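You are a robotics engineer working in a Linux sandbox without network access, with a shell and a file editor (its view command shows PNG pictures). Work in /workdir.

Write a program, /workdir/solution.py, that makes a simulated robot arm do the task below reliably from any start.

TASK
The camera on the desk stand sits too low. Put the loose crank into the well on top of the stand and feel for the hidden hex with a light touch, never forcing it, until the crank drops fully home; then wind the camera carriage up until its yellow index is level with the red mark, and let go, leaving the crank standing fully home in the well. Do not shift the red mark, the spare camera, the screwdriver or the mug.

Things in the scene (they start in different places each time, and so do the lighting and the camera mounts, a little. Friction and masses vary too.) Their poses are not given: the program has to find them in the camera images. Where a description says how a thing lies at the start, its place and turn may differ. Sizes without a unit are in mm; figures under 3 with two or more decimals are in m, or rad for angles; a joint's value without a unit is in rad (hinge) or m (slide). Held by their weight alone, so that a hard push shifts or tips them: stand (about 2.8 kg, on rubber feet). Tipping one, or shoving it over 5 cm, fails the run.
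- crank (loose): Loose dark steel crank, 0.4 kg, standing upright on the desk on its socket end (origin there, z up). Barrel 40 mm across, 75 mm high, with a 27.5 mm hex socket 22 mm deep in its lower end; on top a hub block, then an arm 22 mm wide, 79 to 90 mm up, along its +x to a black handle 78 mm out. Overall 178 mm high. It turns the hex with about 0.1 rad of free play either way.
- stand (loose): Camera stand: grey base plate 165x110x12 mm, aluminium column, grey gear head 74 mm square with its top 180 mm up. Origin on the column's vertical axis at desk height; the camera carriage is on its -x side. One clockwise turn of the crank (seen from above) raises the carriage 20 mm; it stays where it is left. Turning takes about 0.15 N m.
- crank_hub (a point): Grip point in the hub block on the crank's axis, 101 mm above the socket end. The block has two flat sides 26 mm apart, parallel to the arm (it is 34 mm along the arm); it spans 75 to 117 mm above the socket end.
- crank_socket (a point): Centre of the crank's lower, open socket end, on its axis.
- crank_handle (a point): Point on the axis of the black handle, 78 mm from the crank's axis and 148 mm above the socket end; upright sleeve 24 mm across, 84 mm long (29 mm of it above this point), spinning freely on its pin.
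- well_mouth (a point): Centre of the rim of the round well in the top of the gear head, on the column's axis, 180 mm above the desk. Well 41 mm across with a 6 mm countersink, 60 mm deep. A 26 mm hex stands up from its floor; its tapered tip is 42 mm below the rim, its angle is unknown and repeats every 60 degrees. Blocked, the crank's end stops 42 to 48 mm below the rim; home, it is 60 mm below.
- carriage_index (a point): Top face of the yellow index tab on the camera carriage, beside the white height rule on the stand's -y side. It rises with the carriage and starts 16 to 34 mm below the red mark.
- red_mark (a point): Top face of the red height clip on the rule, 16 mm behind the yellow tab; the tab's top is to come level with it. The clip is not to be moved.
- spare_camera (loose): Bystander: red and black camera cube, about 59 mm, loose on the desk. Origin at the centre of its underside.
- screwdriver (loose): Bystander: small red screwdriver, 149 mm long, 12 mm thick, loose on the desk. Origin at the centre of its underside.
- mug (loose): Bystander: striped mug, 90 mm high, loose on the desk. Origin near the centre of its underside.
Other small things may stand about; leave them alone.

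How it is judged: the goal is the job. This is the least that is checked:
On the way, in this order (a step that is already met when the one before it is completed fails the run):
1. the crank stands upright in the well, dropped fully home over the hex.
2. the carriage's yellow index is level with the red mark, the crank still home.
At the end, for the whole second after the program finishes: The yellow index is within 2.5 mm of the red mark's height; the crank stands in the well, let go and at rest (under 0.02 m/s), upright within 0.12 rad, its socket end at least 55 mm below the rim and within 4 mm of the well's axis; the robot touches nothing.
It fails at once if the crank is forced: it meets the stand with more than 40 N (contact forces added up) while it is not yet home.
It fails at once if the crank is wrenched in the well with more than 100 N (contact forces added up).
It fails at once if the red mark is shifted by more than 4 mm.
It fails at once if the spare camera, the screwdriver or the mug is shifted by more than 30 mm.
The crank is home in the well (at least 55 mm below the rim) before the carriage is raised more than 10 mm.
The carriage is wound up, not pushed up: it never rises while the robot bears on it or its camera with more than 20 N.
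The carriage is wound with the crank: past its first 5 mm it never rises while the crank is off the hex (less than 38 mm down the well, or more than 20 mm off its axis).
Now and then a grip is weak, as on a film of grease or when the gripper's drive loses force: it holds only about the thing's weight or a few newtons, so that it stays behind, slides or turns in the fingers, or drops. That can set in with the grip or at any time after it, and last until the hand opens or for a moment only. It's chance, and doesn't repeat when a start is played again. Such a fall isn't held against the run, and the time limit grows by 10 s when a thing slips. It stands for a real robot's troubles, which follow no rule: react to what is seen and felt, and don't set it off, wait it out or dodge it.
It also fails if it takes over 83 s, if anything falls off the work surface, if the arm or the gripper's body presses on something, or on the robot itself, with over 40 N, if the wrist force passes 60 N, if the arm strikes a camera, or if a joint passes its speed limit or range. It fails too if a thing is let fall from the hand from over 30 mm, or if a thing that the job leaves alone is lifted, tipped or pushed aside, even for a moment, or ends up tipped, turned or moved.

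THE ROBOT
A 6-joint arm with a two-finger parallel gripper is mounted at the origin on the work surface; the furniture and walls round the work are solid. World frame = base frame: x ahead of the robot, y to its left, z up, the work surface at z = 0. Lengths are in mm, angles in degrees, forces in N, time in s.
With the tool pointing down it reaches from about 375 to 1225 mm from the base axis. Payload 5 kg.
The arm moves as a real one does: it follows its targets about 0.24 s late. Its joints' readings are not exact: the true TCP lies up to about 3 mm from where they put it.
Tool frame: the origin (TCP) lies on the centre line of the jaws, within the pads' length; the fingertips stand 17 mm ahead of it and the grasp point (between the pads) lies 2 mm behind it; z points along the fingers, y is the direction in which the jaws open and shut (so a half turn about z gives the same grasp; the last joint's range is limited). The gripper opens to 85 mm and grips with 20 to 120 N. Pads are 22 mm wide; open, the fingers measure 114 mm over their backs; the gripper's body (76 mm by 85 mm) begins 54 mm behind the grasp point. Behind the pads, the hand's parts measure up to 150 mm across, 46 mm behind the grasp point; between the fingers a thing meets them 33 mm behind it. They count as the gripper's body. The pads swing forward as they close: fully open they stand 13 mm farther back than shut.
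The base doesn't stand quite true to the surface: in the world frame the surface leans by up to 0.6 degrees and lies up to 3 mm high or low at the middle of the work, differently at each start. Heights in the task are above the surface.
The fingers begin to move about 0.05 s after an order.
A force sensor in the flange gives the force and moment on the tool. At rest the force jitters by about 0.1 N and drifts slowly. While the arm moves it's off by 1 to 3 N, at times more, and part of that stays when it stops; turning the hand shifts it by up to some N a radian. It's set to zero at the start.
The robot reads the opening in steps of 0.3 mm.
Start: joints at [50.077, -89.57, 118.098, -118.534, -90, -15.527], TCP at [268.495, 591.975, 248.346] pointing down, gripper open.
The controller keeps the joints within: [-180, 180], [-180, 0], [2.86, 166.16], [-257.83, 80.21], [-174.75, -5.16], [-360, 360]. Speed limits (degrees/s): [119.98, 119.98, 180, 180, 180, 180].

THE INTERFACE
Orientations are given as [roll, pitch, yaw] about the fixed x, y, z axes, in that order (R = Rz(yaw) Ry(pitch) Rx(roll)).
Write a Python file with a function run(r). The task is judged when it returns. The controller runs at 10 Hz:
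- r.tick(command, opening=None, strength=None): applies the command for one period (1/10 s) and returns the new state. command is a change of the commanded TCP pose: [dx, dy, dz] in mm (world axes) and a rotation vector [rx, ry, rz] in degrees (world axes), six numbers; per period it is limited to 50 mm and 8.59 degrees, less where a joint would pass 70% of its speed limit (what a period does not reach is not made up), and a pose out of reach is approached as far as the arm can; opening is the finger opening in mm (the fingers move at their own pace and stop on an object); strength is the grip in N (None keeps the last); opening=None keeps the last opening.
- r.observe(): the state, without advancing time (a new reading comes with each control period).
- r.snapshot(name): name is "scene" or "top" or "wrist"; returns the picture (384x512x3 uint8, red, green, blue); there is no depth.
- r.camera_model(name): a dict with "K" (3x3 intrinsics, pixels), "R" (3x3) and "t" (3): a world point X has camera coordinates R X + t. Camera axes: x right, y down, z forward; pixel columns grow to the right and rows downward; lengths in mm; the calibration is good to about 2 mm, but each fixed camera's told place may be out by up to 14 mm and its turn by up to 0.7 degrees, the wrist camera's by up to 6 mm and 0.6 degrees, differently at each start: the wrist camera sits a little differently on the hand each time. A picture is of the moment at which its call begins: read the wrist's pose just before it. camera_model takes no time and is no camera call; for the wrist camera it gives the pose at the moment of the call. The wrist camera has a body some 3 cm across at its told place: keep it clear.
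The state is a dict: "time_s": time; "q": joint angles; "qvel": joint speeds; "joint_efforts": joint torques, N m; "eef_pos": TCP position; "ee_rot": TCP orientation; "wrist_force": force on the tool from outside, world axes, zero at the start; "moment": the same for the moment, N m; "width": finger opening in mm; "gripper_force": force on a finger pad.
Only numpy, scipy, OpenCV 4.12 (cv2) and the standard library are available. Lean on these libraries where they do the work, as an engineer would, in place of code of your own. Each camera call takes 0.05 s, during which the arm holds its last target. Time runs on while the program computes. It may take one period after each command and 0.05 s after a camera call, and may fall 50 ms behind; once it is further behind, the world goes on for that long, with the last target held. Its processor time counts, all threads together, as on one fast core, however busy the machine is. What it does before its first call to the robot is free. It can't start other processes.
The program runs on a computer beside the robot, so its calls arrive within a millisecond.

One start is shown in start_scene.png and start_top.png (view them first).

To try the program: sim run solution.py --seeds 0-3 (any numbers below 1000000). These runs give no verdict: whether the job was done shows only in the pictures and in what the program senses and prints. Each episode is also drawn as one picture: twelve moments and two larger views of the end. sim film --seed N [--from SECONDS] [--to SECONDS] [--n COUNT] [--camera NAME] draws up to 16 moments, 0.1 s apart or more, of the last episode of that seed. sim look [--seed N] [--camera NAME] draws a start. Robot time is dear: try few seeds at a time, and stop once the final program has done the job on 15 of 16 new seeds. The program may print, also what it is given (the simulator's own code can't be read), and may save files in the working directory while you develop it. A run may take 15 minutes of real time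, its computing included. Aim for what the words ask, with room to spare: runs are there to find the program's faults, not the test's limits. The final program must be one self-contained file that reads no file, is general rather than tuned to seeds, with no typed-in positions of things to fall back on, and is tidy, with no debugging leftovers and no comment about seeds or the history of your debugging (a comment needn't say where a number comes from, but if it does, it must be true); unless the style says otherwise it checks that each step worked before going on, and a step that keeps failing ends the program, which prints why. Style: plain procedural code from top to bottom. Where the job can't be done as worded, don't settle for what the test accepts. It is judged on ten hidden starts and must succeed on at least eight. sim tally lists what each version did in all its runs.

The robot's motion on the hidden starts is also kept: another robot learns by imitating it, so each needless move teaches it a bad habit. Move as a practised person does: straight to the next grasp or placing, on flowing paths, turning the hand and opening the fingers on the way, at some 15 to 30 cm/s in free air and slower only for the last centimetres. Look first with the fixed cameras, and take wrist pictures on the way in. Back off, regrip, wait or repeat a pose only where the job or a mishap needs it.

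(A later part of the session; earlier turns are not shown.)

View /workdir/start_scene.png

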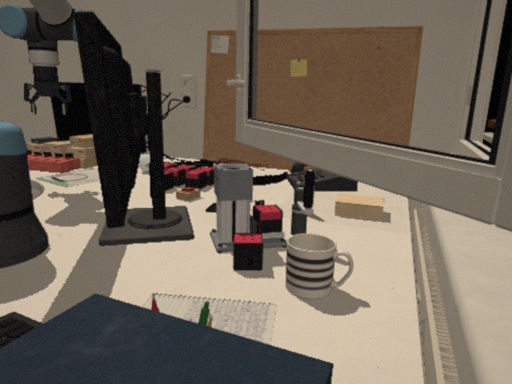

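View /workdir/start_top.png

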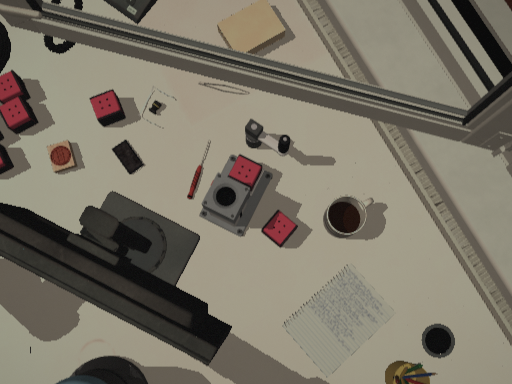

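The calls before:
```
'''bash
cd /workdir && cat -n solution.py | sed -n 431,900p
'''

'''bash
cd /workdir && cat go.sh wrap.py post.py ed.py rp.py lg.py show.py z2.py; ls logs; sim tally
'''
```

```text
   431	
   432	
   433	def gripped_edges(arm, world, grip, in_well):
   434	    """The crank's edges that the wrist camera can see with this grip, the hub's cap first."""
   435	    camera = grip_camera(arm, world, grip)
   436	    eye = eye_of(camera)
   437	    edges = np.vstack([HANDLE_EDGES, ARM_EDGES, cylinder_edges(HANDLE_OUT, 10.2, 93, None, eye),
   438	                       BLOCK_EDGES if in_well else cylinder_edges(0, 20, 0.5, 45, eye)])
   439	    points = edges[:, None, None, :3]
   440	    crossings = (CRANK_BOXES - points) / (eye - points)
   441	    entry, leave = crossings.min(2).max(2), crossings.max(2).min(2)
   442	    visible = ~((entry < leave) & (leave > 0)).any(1) & unhidden(arm, world, project(camera, edges[:, :3]), 1)
   443	    return np.vstack([HUB_EDGES, edges[visible]])
   444	
   445	
   446	def fit_grip(arm, world, shade, grip, spread, in_well=False):
   447	    """The grip near this one that fits the wrist picture, or None if too few of the crank's edges agree with it."""
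   448	    def errors(x):
   449	        return ((project(grip_camera(arm, world, x), edges[:, :3]) - found) * normals).sum(1) * good
   450	
   451	    fitted = grip
   452	    for reach in (7, 4, 2):
   453	        edges = gripped_edges(arm, world, fitted, in_well)
   454	        pixels, normals = edge_pixels(grip_camera(arm, world, fitted), edges)
   455	        found, good = snap_to_edges(shade, pixels, normals, edges[:, 6], reach)
   456	        fitted = robust_fit(errors, fitted, grip, spread)
   457	    agreeing = good & (np.abs(errors(fitted)) < 1.2)
   458	    print("fit %.2f" % arm["state"]["time_s"], fitted, round(agreeing[:16].mean(), 2), round(agreeing[edges[:, 6] != 0].mean(), 2), round(arm["state"]["width"], 1), round(arm["state"]["gripper_force"]))  # DEV
   459	    return fitted if min(agreeing[:len(HUB_EDGES)].mean(), agreeing[edges[:, 6] != 0].mean()) > 0.6 else None
   460	
   461	
   462	def best_grip(arm, world, shade, grips, edges, gap):
   463	    """Of these grips, the one that puts the crank's edges on the most contrast."""
   464	    camera, axes = remounted(arm["camera"], world["mount"]), hand_axes(grips)
   465	    pixels = project(camera, (edges[:, :3] - grips[:, None, :3]) @ axes)
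   466	    along = project(camera, (edges[:, :3] + edges[:, 3:6] - grips[:, None, :3]) @ axes) - pixels
   467	    normals = along[..., ::-1] * [-1, 1] / np.maximum(np.linalg.norm(along, axis=2, keepdims=True), 1e-6)
   468	    in_view = unhidden(arm, world, pixels.reshape(-1, 2), 0).reshape(pixels.shape[:2])
   469	    contrast = edge_contrast(shade, pixels, normals, edges[:, 6], gap) + edge_contrast(shade, pixels, normals, edges[:, 6])
   470	    return grips[(contrast * in_view).sum(1).argmax()]
   471	
   472	
   473	def slipped_grip(arm, world, shade, grip):
   474	    """The grip after the crank has slid or swung between the pads, or None if it is no longer there."""
   475	    slides = np.array([(x, 0, z, 0, 0, 0) for x in range(-14, 15) for z in range(-20, 34)])
   476	    grip = best_grip(arm, world, shade, grip + slides, HUB_EDGES, 2.5)
   477	    cap = hand_axes(grip).T @ (HUB_CAP * UP - grip[:3])
   478	    sightline = cap - eye_of(arm["camera"])
   479	    grips = np.repeat(grip + np.outer(np.arange(-40, 40, 0.5), [0, 0, 0, 0, 0, 1]), 9, 0)
   480	    caps = cap + np.outer(np.tile(np.linspace(-0.05, 0.05, 9), len(grips) // 9), sightline)
   481	    grips[:, :3] = HUB_CAP * UP - np.einsum("nij,nj->ni", hand_axes(grips), caps)
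   482	    return fit_grip(arm, world, shade, best_grip(arm, world, shade, grips, SEARCH_EDGES, 4), LOOSE)
   483	
   484	
   485	def crank_in_well(r, arm, world, crank, lag):
   486	    """The pose of the crank standing free in the well, or None, given its axis and a yaw it may have lagged behind."""
   487	    shade, hand, home = grey(r.snapshot("wrist")), hand_now(arm), world["stand"][2] + RIM - WELL_DEPTH
   488	    grips = np.array([grip_on([*crank[:2], z, crank[3]], hand) for z in home + np.arange(-3, 24, 0.5)])
   489	    place_found = crank_for(hand, best_grip(arm, world, shade, grips, HUB_EDGES, 2.5))[:3]
   490	    grips = np.array([grip_on([*place_found, yaw], hand) for yaw in crank[3] + np.arange(-3, 3.1 + lag, 0.5)])
   491	    grip = best_grip(arm, world, shade, grips, np.vstack([HANDLE_EDGES, BLOCK_EDGES, ARM_EDGES]), 4)
   492	    grip = fit_grip(arm, world, shade, grip, np.array([0.4, 0.4, 2, 1, 0.3, 0.3]), in_well=True)
   493	    if grip is None:
   494	        return None
   495	    crank = np.array([*crank[:2], hand[2] - grip[2], hand[3] - grip[3]])
   496	    return np.array([*crank[:2], home, crank[3]]) if is_home(world, crank) else crank
   497	
   498	
   499	def is_home(world, crank):
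   500	    return world["stand"][2] + RIM - crank[2] > WELL_DEPTH - 5
   501	
   502	
   503	# ---------------------------------------------------------------- reading the rule
   504	
   505	def coverage(corners, pixels):
   506	    """How much of each pixel the convex hull of the corners covers."""
   507	    hull = corners[cv2.convexHull(np.float32(corners), returnPoints=False)[:, 0]]
   508	    sides = np.roll(hull, -1, 0) - hull
   509	    inward = sides[:, ::-1] * [-1, 1] / np.linalg.norm(sides, axis=1, keepdims=True)
   510	    return expit((inward @ pixels.T - (inward * hull).sum(1)[:, None]) / 0.43).prod(0)
   511	
   512	
   513	def mark_corners(camera, tab, clip, shift):
   514	    """Pixels of the corners, top ones first, of the yellow tab and of the red clip's band, screw and flag."""
   515	    boxes = [((tab, tab - 4), (-47, -37.7), (-51.5, -30.2)), ((clip, clip - 11), (-33.2, 2.4), (-42, -38.4)),
   516	             ((clip - 1, clip - 9), (-10.4, -1.4), (-50, -42)), ((clip, clip - 3.6), (-33.2, -19.6), (-52.4, -38.4))]
   517	    return project(camera, [[(x + shift, y, z) for z, x, y in itertools.product(*box)] for box in boxes])
   518	
   519	
   520	def read_rule(image, camera):
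   521	    """Heights of the yellow tab and the red clip, from a camera given in the stand's frame."""
   522	    def errors(x):
   523	        layers = []
   524	        for corners in mark_corners(camera, *x):
   525	            whole, top = coverage(corners, pixels), coverage(corners[:4], pixels)
   526	            layers = [layer * (1 - whole) for layer in layers] + [top, whole - top]
   527	        faces = np.column_stack([layers[0], layers[1], layers[2] + layers[6], layers[3] + layers[7],
   528	                                 layers[4] + layers[5], np.ones(len(pixels))])
   529	        return (faces @ np.linalg.solve(faces.T @ faces + 0.05 * np.eye(6), faces.T @ colours) - colours).ravel()
   530	
   531	    red, green, blue = cv2.split(np.float32(image))
   532	    heights = np.arange(25.0, 135)
   533	    column = heights[:, None, None] * UP
   534	    yellow = sample(np.clip((green - blue) / (green + 20), 0, 0.3),
   535	                    project(camera, column + [(x, y, 0) for x in (-45, -40) for y in (-50, -45, -40, -35)])).mean(1)
   536	    scarlet = sample(np.clip((red - green - 3 * np.abs(blue - green)) / (red + 20), 0, 0.3),
   537	                     project(camera, column + [(x, y, 0) for x in (-30, -23) for y in (-50, -45, -41)])).mean(1)
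   538	    tab = heights[gaussian_filter1d(yellow, 1.5).argmax()]
   539	    clip = heights[(gaussian_filter1d(scarlet, 1.5) * (np.abs(heights - tab - 25) < 14)).argmax()]
   540	    x = np.array([tab + 1, clip + 1, 0.1])
   541	    for _ in range(2):
   542	        region = np.zeros(image.shape[:2], np.uint8)
   543	        for corners in mark_corners(camera, *x):
   544	            cv2.fillConvexPoly(region, cv2.convexHull(np.int32(corners.round())), 1)
   545	        rows, columns = np.nonzero(cv2.dilate(region, np.ones((7, 7))))
   546	        pixels = np.column_stack([columns, rows]).astype(float)
   547	        colours = np.column_stack([(red - green)[rows, columns], (green - blue)[rows, columns]])
   548	        x = least_squares(errors, x, method="lm", ftol=1e-2).x
   549	    return x[:2]
   550	
   551	
   552	def needed_rise(world, rule_pictures):
   553	    stand, rises = world["stand"], []
   554	    for image, camera in rule_pictures:
   555	        tab, clip = read_rule(image, seen_from(remounted(camera, world["mount"]), turn_z(stand[3]), stand[:3]))
   556	        print("%.1f" % (clip - tab), end=" ")  # DEV
   557	        if 13 < clip - tab < 37:
   558	            rises.append(clip - tab)
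   559	    agreeing = [rise for rise in rises if abs(rise - np.median(rises)) < 1]
   560	    if len(agreeing) < 2:
   561	        give_up("the yellow index and the red mark could not be read")
   562	    return np.mean(agreeing)
   563	
   564	
   565	def carriage_height(r, stand):
   566	    """A measure of the carriage's height: that of the red-over-black edge on its camera, in the scene picture."""
   567	    image, camera = picture(r, "scene")
   568	    low, high = project(camera, place([(-75, 30, 60), (-75, 30, 110)], stand))
   569	    red, green, blue = cv2.split(np.float32(image))
   570	    red = cv2.blur(np.maximum(red - green - 2 * np.maximum(green - blue, 0), 0), (15, 1))
   571	    top, left = int(high[1]) - 6, int(low[0]) - 12
   572	    window = np.minimum(red[top:int(low[1]) + 12, left:left + 25], 35)
   573	    dark = cv2.blur(grey(image), (15, 1))[top + 4:int(low[1]) + 13, left:left + 25] < 50
   574	    row, column = np.unravel_index(((window[:-3] - window[3:]) * dark).argmax(), dark.shape)
   575	    steps = np.maximum(-np.diff(red[top + row - 1:top + row + 5, left + column]), 1e-3)
   576	    return (low[1] - top - row - np.average(np.arange(5), weights=steps**2)) * 50 / (low[1] - high[1])
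   577	
   578	
   579	# ---------------------------------------------------------------- moving and feeling
   580	
   581	def hand_now(arm):
   582	    """The measured hand pose."""
   583	    axes = Rotation.from_euler("xyz", arm["state"]["ee_rot"], degrees=True).as_matrix() * [1, -1, -1]
   584	    yaw, roll, tilt = Rotation.from_matrix(axes).as_euler("ZXY", degrees=True)
   585	    return np.array([*arm["state"]["eef_pos"], nearest_turn(yaw, arm["pose"][3]), roll, tilt])
   586	
   587	
   588	def command(r, arm, pose, **gripper):
   589	    """Command a hand pose for one period."""
   590	    twist = Rotation.from_matrix(hand_axes(pose) @ hand_axes(arm["pose"]).T).as_rotvec(degrees=True)
   591	    arm["state"] = r.tick([*(pose[:3] - arm["pose"][:3]), *twist], **gripper)
   592	    arm["pose"] = pose
   593	
   594	
   595	def glide(r, arm, goal, speed=FAST, stop=False, **gripper):
   596	    """One period of a smoothed straight move; True once its lead point (with stop: the hand) is at the goal."""
   597	    left = goal - arm["trail"][-1]
   598	    periods = max(np.linalg.norm(left[:3]) / speed, np.linalg.norm(left[3:]) / TURN, 1)
   599	    arm["trail"] = arm["trail"][1:] + [arm["trail"][-1] + left / periods]
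   600	    command(r, arm, SMOOTHING @ arm["trail"], **gripper)
   601	    if arm["state"]["width"] > GRIP_OPENING - 2:
   602	        arm["idle"].append((hand_axes(hand_now(arm)), wrench_of(arm["state"])))
   603	    if stop:
   604	        return np.abs(arm["pose"] - goal).max() < 0.2 and np.abs(hand_now(arm) - goal).max() < 2.5
   605	    return periods == 1
   606	
   607	
   608	def steer(r, arm, pose, **gripper):
   609	    """One period of unsmoothed motion, from which a later glide starts."""
   610	    arm["trail"] = [pose] * len(SMOOTHING)
   611	    command(r, arm, pose, **gripper)
   612	
   613	
   614	def wrench_of(state):
   615	    return np.concatenate([state["wrist_force"], state["moment"]])
   616	
   617	
   618	def sensor_terms(axes):
   619	    """The idle wrench is linear in these: force and moment offsets that turn with the hand, and its own weight."""
   620	    none = np.zeros((3, 3))
   621	    return np.block([[axes, none, none], [none, axes, np.cross(axes.T, UP).T]])
   622	
   623	
   624	def calibrate_sensor(arm):
   625	    terms = np.array([sensor_terms(axes) for axes, _ in arm["idle"]])
   626	    wrenches = np.array([wrench for _, wrench in arm["idle"]])
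   627	    terms, wrenches = (terms - terms.mean(0)).reshape(-1, 9), (wrenches - wrenches.mean(0)).ravel()
   628	    arm["sensor"] = np.linalg.solve(terms.T @ terms + 0.02 * np.eye(9), terms.T @ wrenches)
   629	
   630	
   631	def raw_load(arm, grip=None):
   632	    """The wrench less the sensor's idle reading and, if it is held, the crank's weight."""
   633	    axes = hand_axes(hand_now(arm))
   634	    load = wrench_of(arm["state"]) - sensor_terms(axes) @ arm["sensor"]
   635	    if grip is None:
   636	        return load
   637	    return load - np.concatenate([CRANK_WEIGHT, np.cross(lever_to(CRANK_CENTRE, axes, grip), CRANK_WEIGHT)])
   638	
   639	
   640	def lever_to(point, axes, grip):
   641	    """From the wrist centre, which the moments refer to, to a point of the held crank, in m."""
   642	    return axes @ (hand_axes(grip).T @ (point - grip[:3]) + WRIST_TO_TCP * UP) / 1000
   643	
   644	
   645	def socket_load(arm, grip):
   646	    """Force on the crank's socket end and torque about its axis; the sideways force comes from the quieter moments."""
   647	    load = raw_load(arm, grip) - arm["tare"]
   648	    x, y, z = lever_to(np.zeros(3), hand_axes(hand_now(arm)), grip)
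   649	    force = np.array([(load[4] + x * load[2]) / z, (y * load[2] - load[3]) / z, load[2]])
   650	    return force, load[5] - (x * force[1] - y * force[0])
   651	
   652	
   653	def yield_to(force):
   654	    """The sideways step, per period, that gives way to this force."""
   655	    size = np.linalg.norm(force[:2])
   656	    return np.array([force[0], force[1], 0, 0]) * np.clip(0.04 * (size - 0.5), 0, 0.4) / max(size, 0.5)
   657	
   658	
   659	# ---------------------------------------------------------------- planning
   660	
   661	def rule_view(arm, stand):
   662	    """A hand pose that shows the rule as squarely as the sash allows."""
   663	    poses = np.array([[*(place(MARKS, stand) + 130 * (heading(yaw) + UP)), yaw, 0, 22]
   664	                      for yaw in np.arange(min(stand[3] - 90, 94), 95, 4)])
   665	    return poses[np.minimum(clearance(arm, poses, stand), 30).argmax()]
   666	
   667	
   668	def choose_grip(arm, world, start):
   669	    """The most upright grip on the standing crank that leaves the arm room, and that room."""
   670	    grips = GRIPS.copy()
   671	    grips[:, 3] = nearest_turn(world["crank"][3] + grips[:, 3], 170) - world["crank"][3]
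   672	    hands = np.array([hand_for(world["crank"], grip) for grip in grips])
   673	    above = hands + [0, 0, HOVER, 0, 0, 0]
   674	    paths = np.concatenate([np.linspace(start, above, 4)[2:], np.linspace(above, hands, 3)[1:]])
   675	    room = clearance(arm, paths, world["stand"]).min(0)
   676	    lean, across = np.abs(grips[:, 5]), GRIPS[:, 3] % 180 != 0
   677	    turning = np.abs(hands[:, 3] - start[3]) + np.maximum(200 - hands[:, 3], 0)    # now, and later for the winding
   678	    cost = (20 * (lean > 0) + 0.5 * lean + 30 * across + 0.05 * turning
   679	            + 3 * np.maximum(16 - room, 0) + 12 * np.maximum(7 - room, 0))
   680	    print("grip", grips[cost.argmin()], round(room[cost.argmin()]), hands[cost.argmin()])  # DEV
   681	    return grips[cost.argmin()], room[cost.argmin()]
   682	
   683	
   684	def is_upright(grip):
   685	    return abs(grip[5]) < 1.9 and np.hypot(*grip[:2]) < 4 and abs(grip[2] - GRIPS[0, 2]) < 8
   686	
   687	
   688	def wrist_range(stand, grip):
   689	    """The crank's least and greatest yaw in the well that the last joint allows with this grip."""
   690	    return base_angle(stand[:3]) - grip[3] + np.array([-WRIST_LIMIT, WRIST_LIMIT])
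   691	
   692	
   693	def sash_range(stand, yaw):
   694	    """The crank's least and greatest yaw in the well, around this one, that keep its handle off the sash."""
   695	    space = SASH_DISTANCE - heading(SASH_AZIMUTH) @ stand[:3] - HANDLE_ROOM
   696	    if space >= HANDLE_OUT:
   697	        return -np.inf, np.inf
   698	    away, half = nearest_turn(SASH_AZIMUTH + 180, yaw), 180 - np.degrees(np.arccos(space / HANDLE_OUT))
   699	    return away - half, away + half
   700	
   701	
   702	def carry_route(world, yaw):
   703	    """Crank poses from the desk to just above the well."""
   704	    start, mouth = world["crank"], world["stand"][:3] + RIM * UP
   705	    away = (start[:3] - mouth) * [1, 1, 0]
   706	    near = min(100 / np.linalg.norm(away), 1)
   707	    return np.array([start + [0, 0, 135, 0], [*(mouth + near * away + 35 * UP), yaw + 0.6 * near * (start[3] - yaw)],
   708	                     [*(mouth + 28 * UP), yaw], [*(mouth + 10 * UP), yaw]])
   709	
   710	
   711	def entry_yaw(arm, world, grip, rise):
   712	    """The crank's yaw at the well: one that leaves the last joint its travel and the handle and a leaning hand their room."""
   713	    stand, start = world["stand"], world["crank"][3]
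   714	    low, high = wrist_range(stand, grip)
   715	    wanted = min(low + rise * DEGREES_PER_MM + FREE_PLAY + 70, high)
   716	    yaws = np.arange(high - 330, high + 1, 5) if is_upright(grip) else np.arange(high - 385, high - 20, 10)
   717	    yaws = np.append(yaws, np.clip(start, yaws[0], yaws[-1]))
   718	    limits = np.array([sash_range(stand, yaw) for yaw in yaws])
   719	    cost = 0.1 * np.abs(yaws - start) + 30 * (yaws < wanted) + 1000 * ((yaws - 75 < limits[:, 0]) | (yaws > limits[:, 1]))
   720	    if not is_upright(grip):
   721	        hands = []
   722	        for yaw in yaws:
   723	            route = carry_route(world, yaw)
   724	            seated = [[*(stand[:3] + (RIM - WELL_DEPTH) * UP), yaw - turned] for turned in (0, 25, 50, 75)]
   725	            hands.append([hand_for(pose, grip) for pose in [*route, (route[0] + route[1]) / 2, *seated]])
   726	        room = clearance(arm, hands, stand).min(1)
   727	        cost += 3 * np.maximum(25 - room, 0) + 12 * np.maximum(10 - room, 0)
   728	        print("room", round(room[cost.argmin()]), end=" ")  # DEV
   729	    print("entry", round(yaws[cost.argmin()]), round(wanted), round(start))  # DEV
   730	    return yaws[cost.argmin()]
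   731	
   732	
   733	# ---------------------------------------------------------------- the steps of the job
   734	
   735	def travel(r, arm, waypoints, speed, **gripper):
   736	    """Glide through the waypoints and stop at the last."""
   737	    for number, waypoint in enumerate(waypoints, 1):
   738	        while not glide(r, arm, waypoint, speed, stop=number == len(waypoints), **gripper):
   739	            pass
   740	
   741	
   742	def raised(pose, height):
   743	    return np.concatenate([pose[:3] + height * UP, pose[3:]])
   744	
   745	
   746	def fly_in(r, arm, world):
   747	    """Pass the monitor and the rule and cross the well towards the crank; returns the pictures of the rule."""
   748	    view, rule_pictures = rule_view(arm, world["stand"]), []
   749	    while not glide(r, arm, np.array([*WAY_IN, view[3], 0, 8])):
   750	        pass
   751	    backdrop = r.snapshot("wrist")
   752	    over_well = np.array([*(world["stand"][:3] + [-15, 20, 245]), view[3], 0, 0])
   753	    grip, _ = choose_grip(arm, world, over_well)
   754	    over_well[3] += np.clip(world["crank"][3] + grip[3] - view[3], 0, 70)
   755	    for goal, speed in ((view, FAST), (over_well, 22)):
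   756	        while not glide(r, arm, goal, speed):
   757	            camera = camera_of(r, "wrist")
   758	            marks, eye = place([MARKS], world["stand"]), eye_of(camera)
   759	            sightline = eye - marks[0]
   760	            if (np.linalg.norm(sightline) < 400 and np.hypot(*sightline[:2]) > 0.7 * sightline[2]
   761	                    and np.linalg.norm(eye - arm["eyes"].get("rule", 0)) > 22 and len(rule_pictures) < 5
   762	                    and unhidden(arm, world, project(camera, marks), 8).all()):
   763	                arm["eyes"]["rule"] = eye
   764	                rule_pictures.append(picture(r, "wrist"))
   765	                if not views_of(world, "fingers"):
   766	                    sight(arm, world, "fingers", np.maximum(backdrop, rule_pictures[-1][0]), arm["camera"])
   767	            else:
   768	                look_at(r, arm, world, "stand", 35)
   769	    return rule_pictures
   770	
   771	
   772	def reach_for_crank(r, arm, world):
   773	    """Bring the open hand down over the hub, sighting well and crank on the way; returns the grip."""
   774	    planned_at, hovering = np.full(2, np.inf), True
   775	    while True:
   776	        if np.linalg.norm(world["crank"][:2] - planned_at) > 3 and hand_now(arm)[2] > 190:
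   777	            planned_at = world["crank"][:2]
   778	            grip, room = choose_grip(arm, world, arm["trail"][-1])
   779	            hovering = True
   780	        goal, sighted = hand_for(world["crank"], grip), views_of(world, "stand") and views_of(world, "crank")
   781	        if hovering:
   782	            hovering = not glide(r, arm, raised(goal, HOVER), 24)
   783	        elif not sighted or room < -8:
   784	            if glide(r, arm, raised(goal, HOVER - 25), 10, stop=True):
   785	                give_up("there is no room to grip the crank" if sighted else "the wrist camera missed the well or the crank")
   786	        elif glide(r, arm, goal, 15, stop=True, opening=GRIP_OPENING if hand_now(arm)[2] < goal[2] + 85 else WIDE_OPEN):
   787	            look_at(r, arm, world, "crank", 25)
   788	            return grip_on(world["crank"], arm["pose"]) * [1, 0, 1, 0, 0, 0] + grip * [0, 0, 0, 1, 1, 1]
   789	        if views_of(world, "stand") < 3 and look_at(r, arm, world, "stand", 30):
   790	            continue
   791	        if views_of(world, "stand") and hand_now(arm)[2] > goal[2] + 65:
   792	            look_at(r, arm, world, "crank", 30 if views_of(world, "crank") else 5)
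   793	
   794	
   795	def close_hand(r, arm):
   796	    """Close on the hub, afresh if the grip feels weak."""
   797	    for _ in range(3):
   798	        for _ in range(9):
   799	            before = arm["state"]["width"]
   800	            steer(r, arm, arm["pose"], opening=0, strength=GRIP_FORCE)
   801	            arm["held_width"] = arm["state"]["width"]
   802	            if (22 < arm["held_width"] < 37 and before - arm["held_width"] < 0.5
   803	                    and arm["state"]["gripper_force"] > 0.6 * GRIP_FORCE):
   804	                return
   805	        print("WEAK", arm["state"]["width"], arm["state"]["gripper_force"])  # DEV
   806	        open_hand(r, arm)
   807	    give_up("the fingers get no firm grip on the hub")
   808	
   809	
   810	def fingers_moved(arm):
   811	    return abs(arm["state"]["width"] - arm["held_width"]) > 2
   812	
   813	
   814	def open_hand(r, arm):
   815	    for _ in range(10):
   816	        steer(r, arm, arm["pose"], opening=GRIP_OPENING, strength=GRIP_FORCE)
   817	        if arm["state"]["width"] > GRIP_OPENING - 8:
   818	            break
   819	
   820	
   821	def carry(r, arm, world, grip, rise):
   822	    """Lift the crank and bring it above the well; returns the grip it then has, or None if it stayed behind or fell."""
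   823	    route, held, slips = carry_route(world, entry_yaw(arm, world, grip, rise)), grip, 0
   824	    for leg, speed in enumerate((18, 24, 22, 8)):
   825	        for period in itertools.count():
   826	            if glide(r, arm, hand_for(route[leg], grip), speed, stop=leg == 3):
   827	                break
   828	            if fingers_moved(arm):
   829	                return None
   830	            if period % 2:
   831	                continue
   832	            shade = grey(r.snapshot("wrist"))
   833	            seen = fit_grip(arm, world, shade, held, FIRM)
   834	            if seen is None or abs(seen[2] - held[2]) > 3:
   835	                print("SLIP")  # DEV
   836	                held, slips = slipped_grip(arm, world, shade, held), slips + 1
   837	                if held is None or crank_for(hand_now(arm), held)[2] < world["crank"][2] + 5:
   838	                    return None
   839	                glide(r, arm, arm["trail"][-1], strength=FULL_FORCE)
   840	                seen = held
   841	                if slips == 1:
   842	                    grip = held
   843	                    route = carry_route(world, entry_yaw(arm, world, grip, rise))
   844	            if slips < 2:
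   845	                grip = (grip + seen) / 2
   846	            else:
   847	                # The crank swings freely, so tilting the hand won't right it: just aim its socket end at the well.
   848	                grip = np.concatenate([hand_axes(grip) @ hand_axes(seen).T @ seen[:3], grip[3:]])
   849	    return grip
   850	
   851	
   852	def find_again(r, arm, world, grip):
   853	    """After losing the crank: returns its pose if it fell into the well, or else looks for it on the desk."""
   854	    travel(r, arm, [arm["trail"][-3]], FAST, opening=GRIP_OPENING, strength=GRIP_FORCE)
   855	    below = crank_for(arm["pose"], grip)
   856	    if np.linalg.norm(below[:2] - world["stand"][:2]) < 30:
   857	        crank = crank_in_well(r, arm, world, np.array([*world["stand"][:3], below[3] - 15]), 30)
   858	        if crank is not None:
   859	            return crank
   860	    travel(r, arm, [raised(arm["pose"], max(world["crank"][2] + HOVER + 15 - below[2], 0))], 18, opening=WIDE_OPEN)
   861	    image, camera = picture(r, "wrist")
   862	    crank = find_crank(image, remounted(camera, world["mount"]))
   863	    if crank is not None:
   864	        world["crank"] = crank
   865	    elif np.linalg.norm(below[:2] - world["crank"][:2]) > 30:
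   866	        give_up("the crank fell and is not to be seen standing upright")
   867	    world["sightings"] = [sighting for sighting in world["sightings"] if sighting[0][0, 0] != "crank"]
   868	    return None
   869	
   870	
   871	def feel_for_hex(r, arm, world, grip, crank):
   872	    """Lower the crank from this pose, and turn it under a light touch, until it drops or stalls; returns its pose."""
   873	    rim, hanging, crank = world["stand"][2] + RIM, [], crank.copy()
   874	    lowest_yaw = max(crank[3] - 135, wrist_range(world["stand"], grip)[0], sash_range(world["stand"], crank[3])[0])
   875	    turning, stalled = 0.0, 0
   876	    for _ in range(150):
   877	        height = crank_for(hand_now(arm), grip)[2]
   878	        depth, aim = rim - height, rim - crank[2]
   879	        if depth < -1:
   880	            hanging.append(raw_load(arm, grip))
   881	            arm["tare"] = np.mean(hanging[-5:], 0)
   882	        force, _ = socket_load(arm, grip)
   883	        on_hex = HEX_TIP - 4 < depth < HEX_TIP + 9
   884	        stalled = stalled + 1 if force[2] > 5 and not on_hex else 0
   885	        if (depth > WELL_DEPTH - 2.5 or stalled > (1 if depth > WELL_DEPTH - 5 else 20)
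   886	                or crank[3] <= lowest_yaw or fingers_moved(arm)):
   887	            break
   888	        if force[2] > 2.5 and on_hex:
   889	            turning = 2.0
   890	        elif force[2] < 1.8 or not on_hex:
   891	            turning = 0.0
   892	        # Slow through the countersink and onto the hex's tip, and while the crank is being centred.
   893	        pace = np.interp(aim, [0, 2, 7, 12, 35, 41, 48, 50], [2, 1.4, 1.4, 4, 4, 0.7, 0.7, 2])
   894	        pace *= np.clip(1.5 - np.linalg.norm(force[:2]) / 4, 0.15, 1)
   895	        crank += yield_to(force) - [0, 0, pace, turning]
   896	        if force[2] > (1.8 if on_hex else 3.5):
   897	            crank[2] = max(crank[2], height - ((TOUCH if on_hex else 8) - force[2]) / STIFFNESS)
   898	        crank[2] = max(crank[2], rim - WELL_DEPTH + 0.8)
   899	        print("  seat %.2f d %.1f aim %.1f" % (arm["state"]["time_s"], depth, aim), force, crank)  # DEV
   900	        steer(r, arm, hand_for(crank, grip))
```

```text
#!/bin/bash
s=$1; shift; cat "$@" wrap.py > dev.py
sim run dev.py --seeds $s > out.txt; awk '/^seed/{s=$2; sub(":","",s)} /KEY/{print "mv logs/k"$2".pkl logs/"s".pkl"}' out.txt | sh; grep -v -e KEY -e '^ *fit' -e 'crank score' -e '  seat' -e '  wind' -e drawn out.txt; cat out.txt >> all.txt

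import pickle,time
np.set_printoptions(precision=2,suppress=True,linewidth=220)
class Rec:
    def __init__(s,r): s.r=r;s.log=[];s.pics=[]
    def tick(s,c,**k):
        o=s.r.tick(c,**k);s.log.append((np.array(c),o));return o
    def observe(s): return s.r.observe()
    def camera_model(s,n): return s.r.camera_model(n)
    def snapshot(s,n):
        c={k:np.array(v,float) for k,v in s.r.camera_model(n).items()};o=s.r.observe();im=s.r.snapshot(n);s.pics.append((n,im,c,o));return im
_run=run
def run(r):
    R=Rec(r);t=r.camera_model('top')['t'];k='%d'%abs(t[0]*1000+t[1]*77);print('KEY',k)
    try: _run(R)
    finally: pickle.dump({a:b for a,b in R.__dict__.items() if a!='r'},open(f'logs/k{k}.pkl','wb'))

_job=do_job
def do_job(r):
    _job(r)
    arm,world=r.arm,r.world;print('done',arm['state']['time_s'])
    v=rule_view(arm,world['stand']);p=arm['pose'].copy();p[2]=335
    while not glide(r,arm,p,opening=85):pass
    p=p.copy();p[3]=v[3];p[:3]+=[-10,0,0]
    while not glide(r,arm,p):pass
    p=v+[0,0,130,0,0,0];p[1]+=25
    while not glide(r,arm,p):pass
    for dz,t in((0,22),(-55,35)):
        p=v+[0,25,dz,0,0,0];p[5]=t
        if clearance(arm,[p],world['stand'])[0]<15: continue
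        while not glide(r,arm,p,stop=True):pass
        for i in range(2):steer(r,arm,p)
        im,c=picture(r,'wrist');s=world['stand'];x=read_rule(im,seen_from(remounted(c,world['mount']),turn_z(s[3]),s[:3]));print('LEVEL',x,(x[1]-x[0]).round(2))
def sub(*pairs,f='solution.py'):
    s=open(f).read()
    for a,b in zip(pairs[::2],pairs[1::2]):
        assert s.count(a)==1,(s.count(a),a)
        s=s.replace(a,b)
    open(f,'w').write(s)
def cut(a,b,new,f='solution.py'):
    s=open(f).read();i=s.index(a);j=s.index(b,i) if b else len(s);open(f,'w').write(s[:i]+new+s[j:])
import pickle,sys,time
exec(open('solution.py').read())
np.set_printoptions(precision=2,suppress=True,linewidth=220)
def load(k):
    S=pickle.load(open(f'logs/{k}.pkl','rb'));return S
def overlay(im,uv,ok=None,sc=2):
    b=cv2.resize((255*(im/255.)**.6).astype(np.uint8),None,fx=sc,fy=sc,interpolation=cv2.INTER_CUBIC)
    for p in uv: cv2.circle(b,tuple(np.round(p*sc+(sc-1)/2).astype(int)),1,(0,255,0),-1)
    return b
def replay(k,fingers=True,verbose=True):
    S=load(k);P=S['pics'];top=P[0];arm=S['arm']
    world={'mount':np.zeros(6),'sightings':[],'stand':find_stand(*top[1:3]),'crank':find_crank(*top[1:3])}
    for i,(n,im,cam,s) in enumerate(P):
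        if n!='wrist':continue
        if s['width']<45:break
        arm['state']=s
        if fingers and views_of(world,'fingers')<1 and i>1: sight(arm,world,'fingers',np.maximum(im,P[1][1]),arm['camera']);verbose and print(i,'fingers',len(world['sightings']),world['mount'])
        for name in('stand','crank'):
            c=remounted(cam,world['mount']);pts=place(EDGES[name][:32 if name=='stand' else 16,:3],world[name])
            if np.linalg.norm(eye_of(c)-pts.mean(0))>300 or not unhidden(arm,world,project(c,pts),3).all():continue
            t=time.process_time();sight(arm,world,name,im,cam)
            if verbose:print(i,name,round(s['time_s'],2),round(s['ee_rot'][2]),len(world['sightings']),world['mount'],world['stand'],world['crank'],round(time.process_time()-t,3))
    return S,world,arm
if __name__=='__main__':
    for f in sys.argv[1:]:
        S,w,arm=replay(f);replay(f,False);print()
        uv=project(remounted(arm['camera'],w['mount']),EDGES['fingers'][:,:3])
        cv2.imwrite('pics/m.png',overlay(S['pics'][1][1],uv,sc=6)[225*6:325*6,160*6:460*6,::-1])
import pickle,sys,numpy as np
np.set_printoptions(precision=1,suppress=True,linewidth=220,floatmode='fixed',sign=' ')
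S=pickle.load(open(f'logs/{sys.argv[1]}.pkl','rb'));a,b=float(sys.argv[2]),float(sys.argv[3]);k=int(sys.argv[4]) if len(sys.argv)>4 else 1
p=np.array([268.497,591.974,248.346]);f0=S.get('f0',0)
for i,(c,s) in enumerate(S['log']):
    p=p+c[:3]
    if a<=s['time_s']<=b and i%k==0: print('%.2f'%s['time_s'],'cz %.1f'%p[2],s['eef_pos'],'q6 %.1f'%s['q'][5],'F',s['wrist_force']-f0,'M',(s['moment']*100).round().astype(int),'w %.1f g %.0f'%(s['width'],s['gripper_force']))
import pickle,cv2,numpy as np,sys
S=pickle.load(open(sys.argv[1],'rb'));P=S['pics']
idx=eval(sys.argv[2]) if len(sys.argv)>2 else range(len(P))
sc=float(sys.argv[3]) if len(sys.argv)>3 else 1;nc=int(sys.argv[4]) if len(sys.argv)>4 else 4
ims=[]
for i in idx:
    if i>=len(P):continue
    im=cv2.resize((255*(P[i][1]/255.)**.75).astype(np.uint8),None,fx=sc,fy=sc,interpolation=cv2.INTER_CUBIC);cv2.putText(im,'%d %.1f'%(i,P[i][3]['time_s']),(5,25),0,0.7,(0,255,0),2);ims.append(im)
while len(ims)%nc: ims.append(ims[0]*0)
cv2.imwrite('pics/m.png',np.vstack([np.hstack(ims[i:i+nc]) for i in range(0,len(ims),nc)])[:,:,::-1]);print(len(P))
from rp import *
class F:
    def __init__(s,p):s.p=p
    def camera_model(s,n):return s.p[2]
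    def snapshot(s,n):return s.p[1]
for k in('0','3','7','8','18','4','22'):
    S=load(k);P=[p for p in S['pics'] if p[0]=='scene'];h=[carriage_height(F(p),S['world']['stand']) for p in P];print(k,np.array(h),h[1]-h[0])
for k,t,c,y in(('13',17.05,[.35,-.95],-180),('11',15.9,[.59,-.26],-180),('11',23.35,[.59,-.26],-180),('22',15.35,[0,-.24],0),('22',21.7,[-.37,-.73],0)):
    S=load(k);arm,w=S['arm'],S['world'];p=[p for p in S['pics'] if abs(p[3]['time_s']-t)<.01][0];arm['state']=p[3];h=hand_now(arm)
    for lag,off in((0,0),(60,0),(60,-30),(60,-55)):
        print(k,lag,crank_in_well(F(p),arm,w,np.r_[w['stand'][:2]+c,0,h[3]-y+off],lag)-np.r_[w['stand'][:3],h[3]-y])
0.pkl
10.pkl
11.pkl
13.pkl
18.pkl
2.pkl
22.pkl
3.pkl
4.pkl
7.pkl
8.pkl
version 1, grab.py: 4 runs, on seeds 0-3; peak wrist force 0 N, highest fall 0 mm, largest shift of a thing to be left alone 0 mm
version 2, grab.py: 20 runs, on seeds 4-23; peak wrist force 0 N, highest fall 0 mm, largest shift of a thing to be left alone 0 mm
version 3, ex1.py: 2 runs, on seeds 0,2; peak wrist force 1 N, highest fall 0 mm, largest shift of a thing to be left alone 0 mm
version 4, ex2.py: 1 runs, on seeds 0; peak wrist force 17 N, highest fall 0 mm, largest shift of a thing to be left alone 0 mm
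version 5, dev.py: 2 runs, on seeds 4,8; peak wrist force 32 N, highest fall 8 mm, largest shift of a thing to be left alone 106 mm
version 6, dev.py: 2 runs, on seeds 4,8; peak wrist force 14 N, highest fall 0 mm, largest shift of a thing to be left alone 0 mm
version 7, dev.py: 4 runs, on seeds 0,3,8,18; peak wrist force 12 N, highest fall 0 mm, largest shift of a thing to be left alone 0 mm
version 8, dev.py: 4 runs, on seeds 2,7,11,18; peak wrist force 60 N, highest fall 0 mm, largest shift of a thing to be left alone 1 mm
version 9, dev.py: 4 runs, on seeds 2,11,13,22; peak wrist force 16 N, highest fall 0 mm, largest shift of a thing to be left alone 0 mm
version 10, dev.py: 4 runs, on seeds 2,10-11,13; peak wrist force 10 N, highest fall 0 mm, largest shift of a thing to be left alone 0 mm
The program as it stands hasn't run.
```

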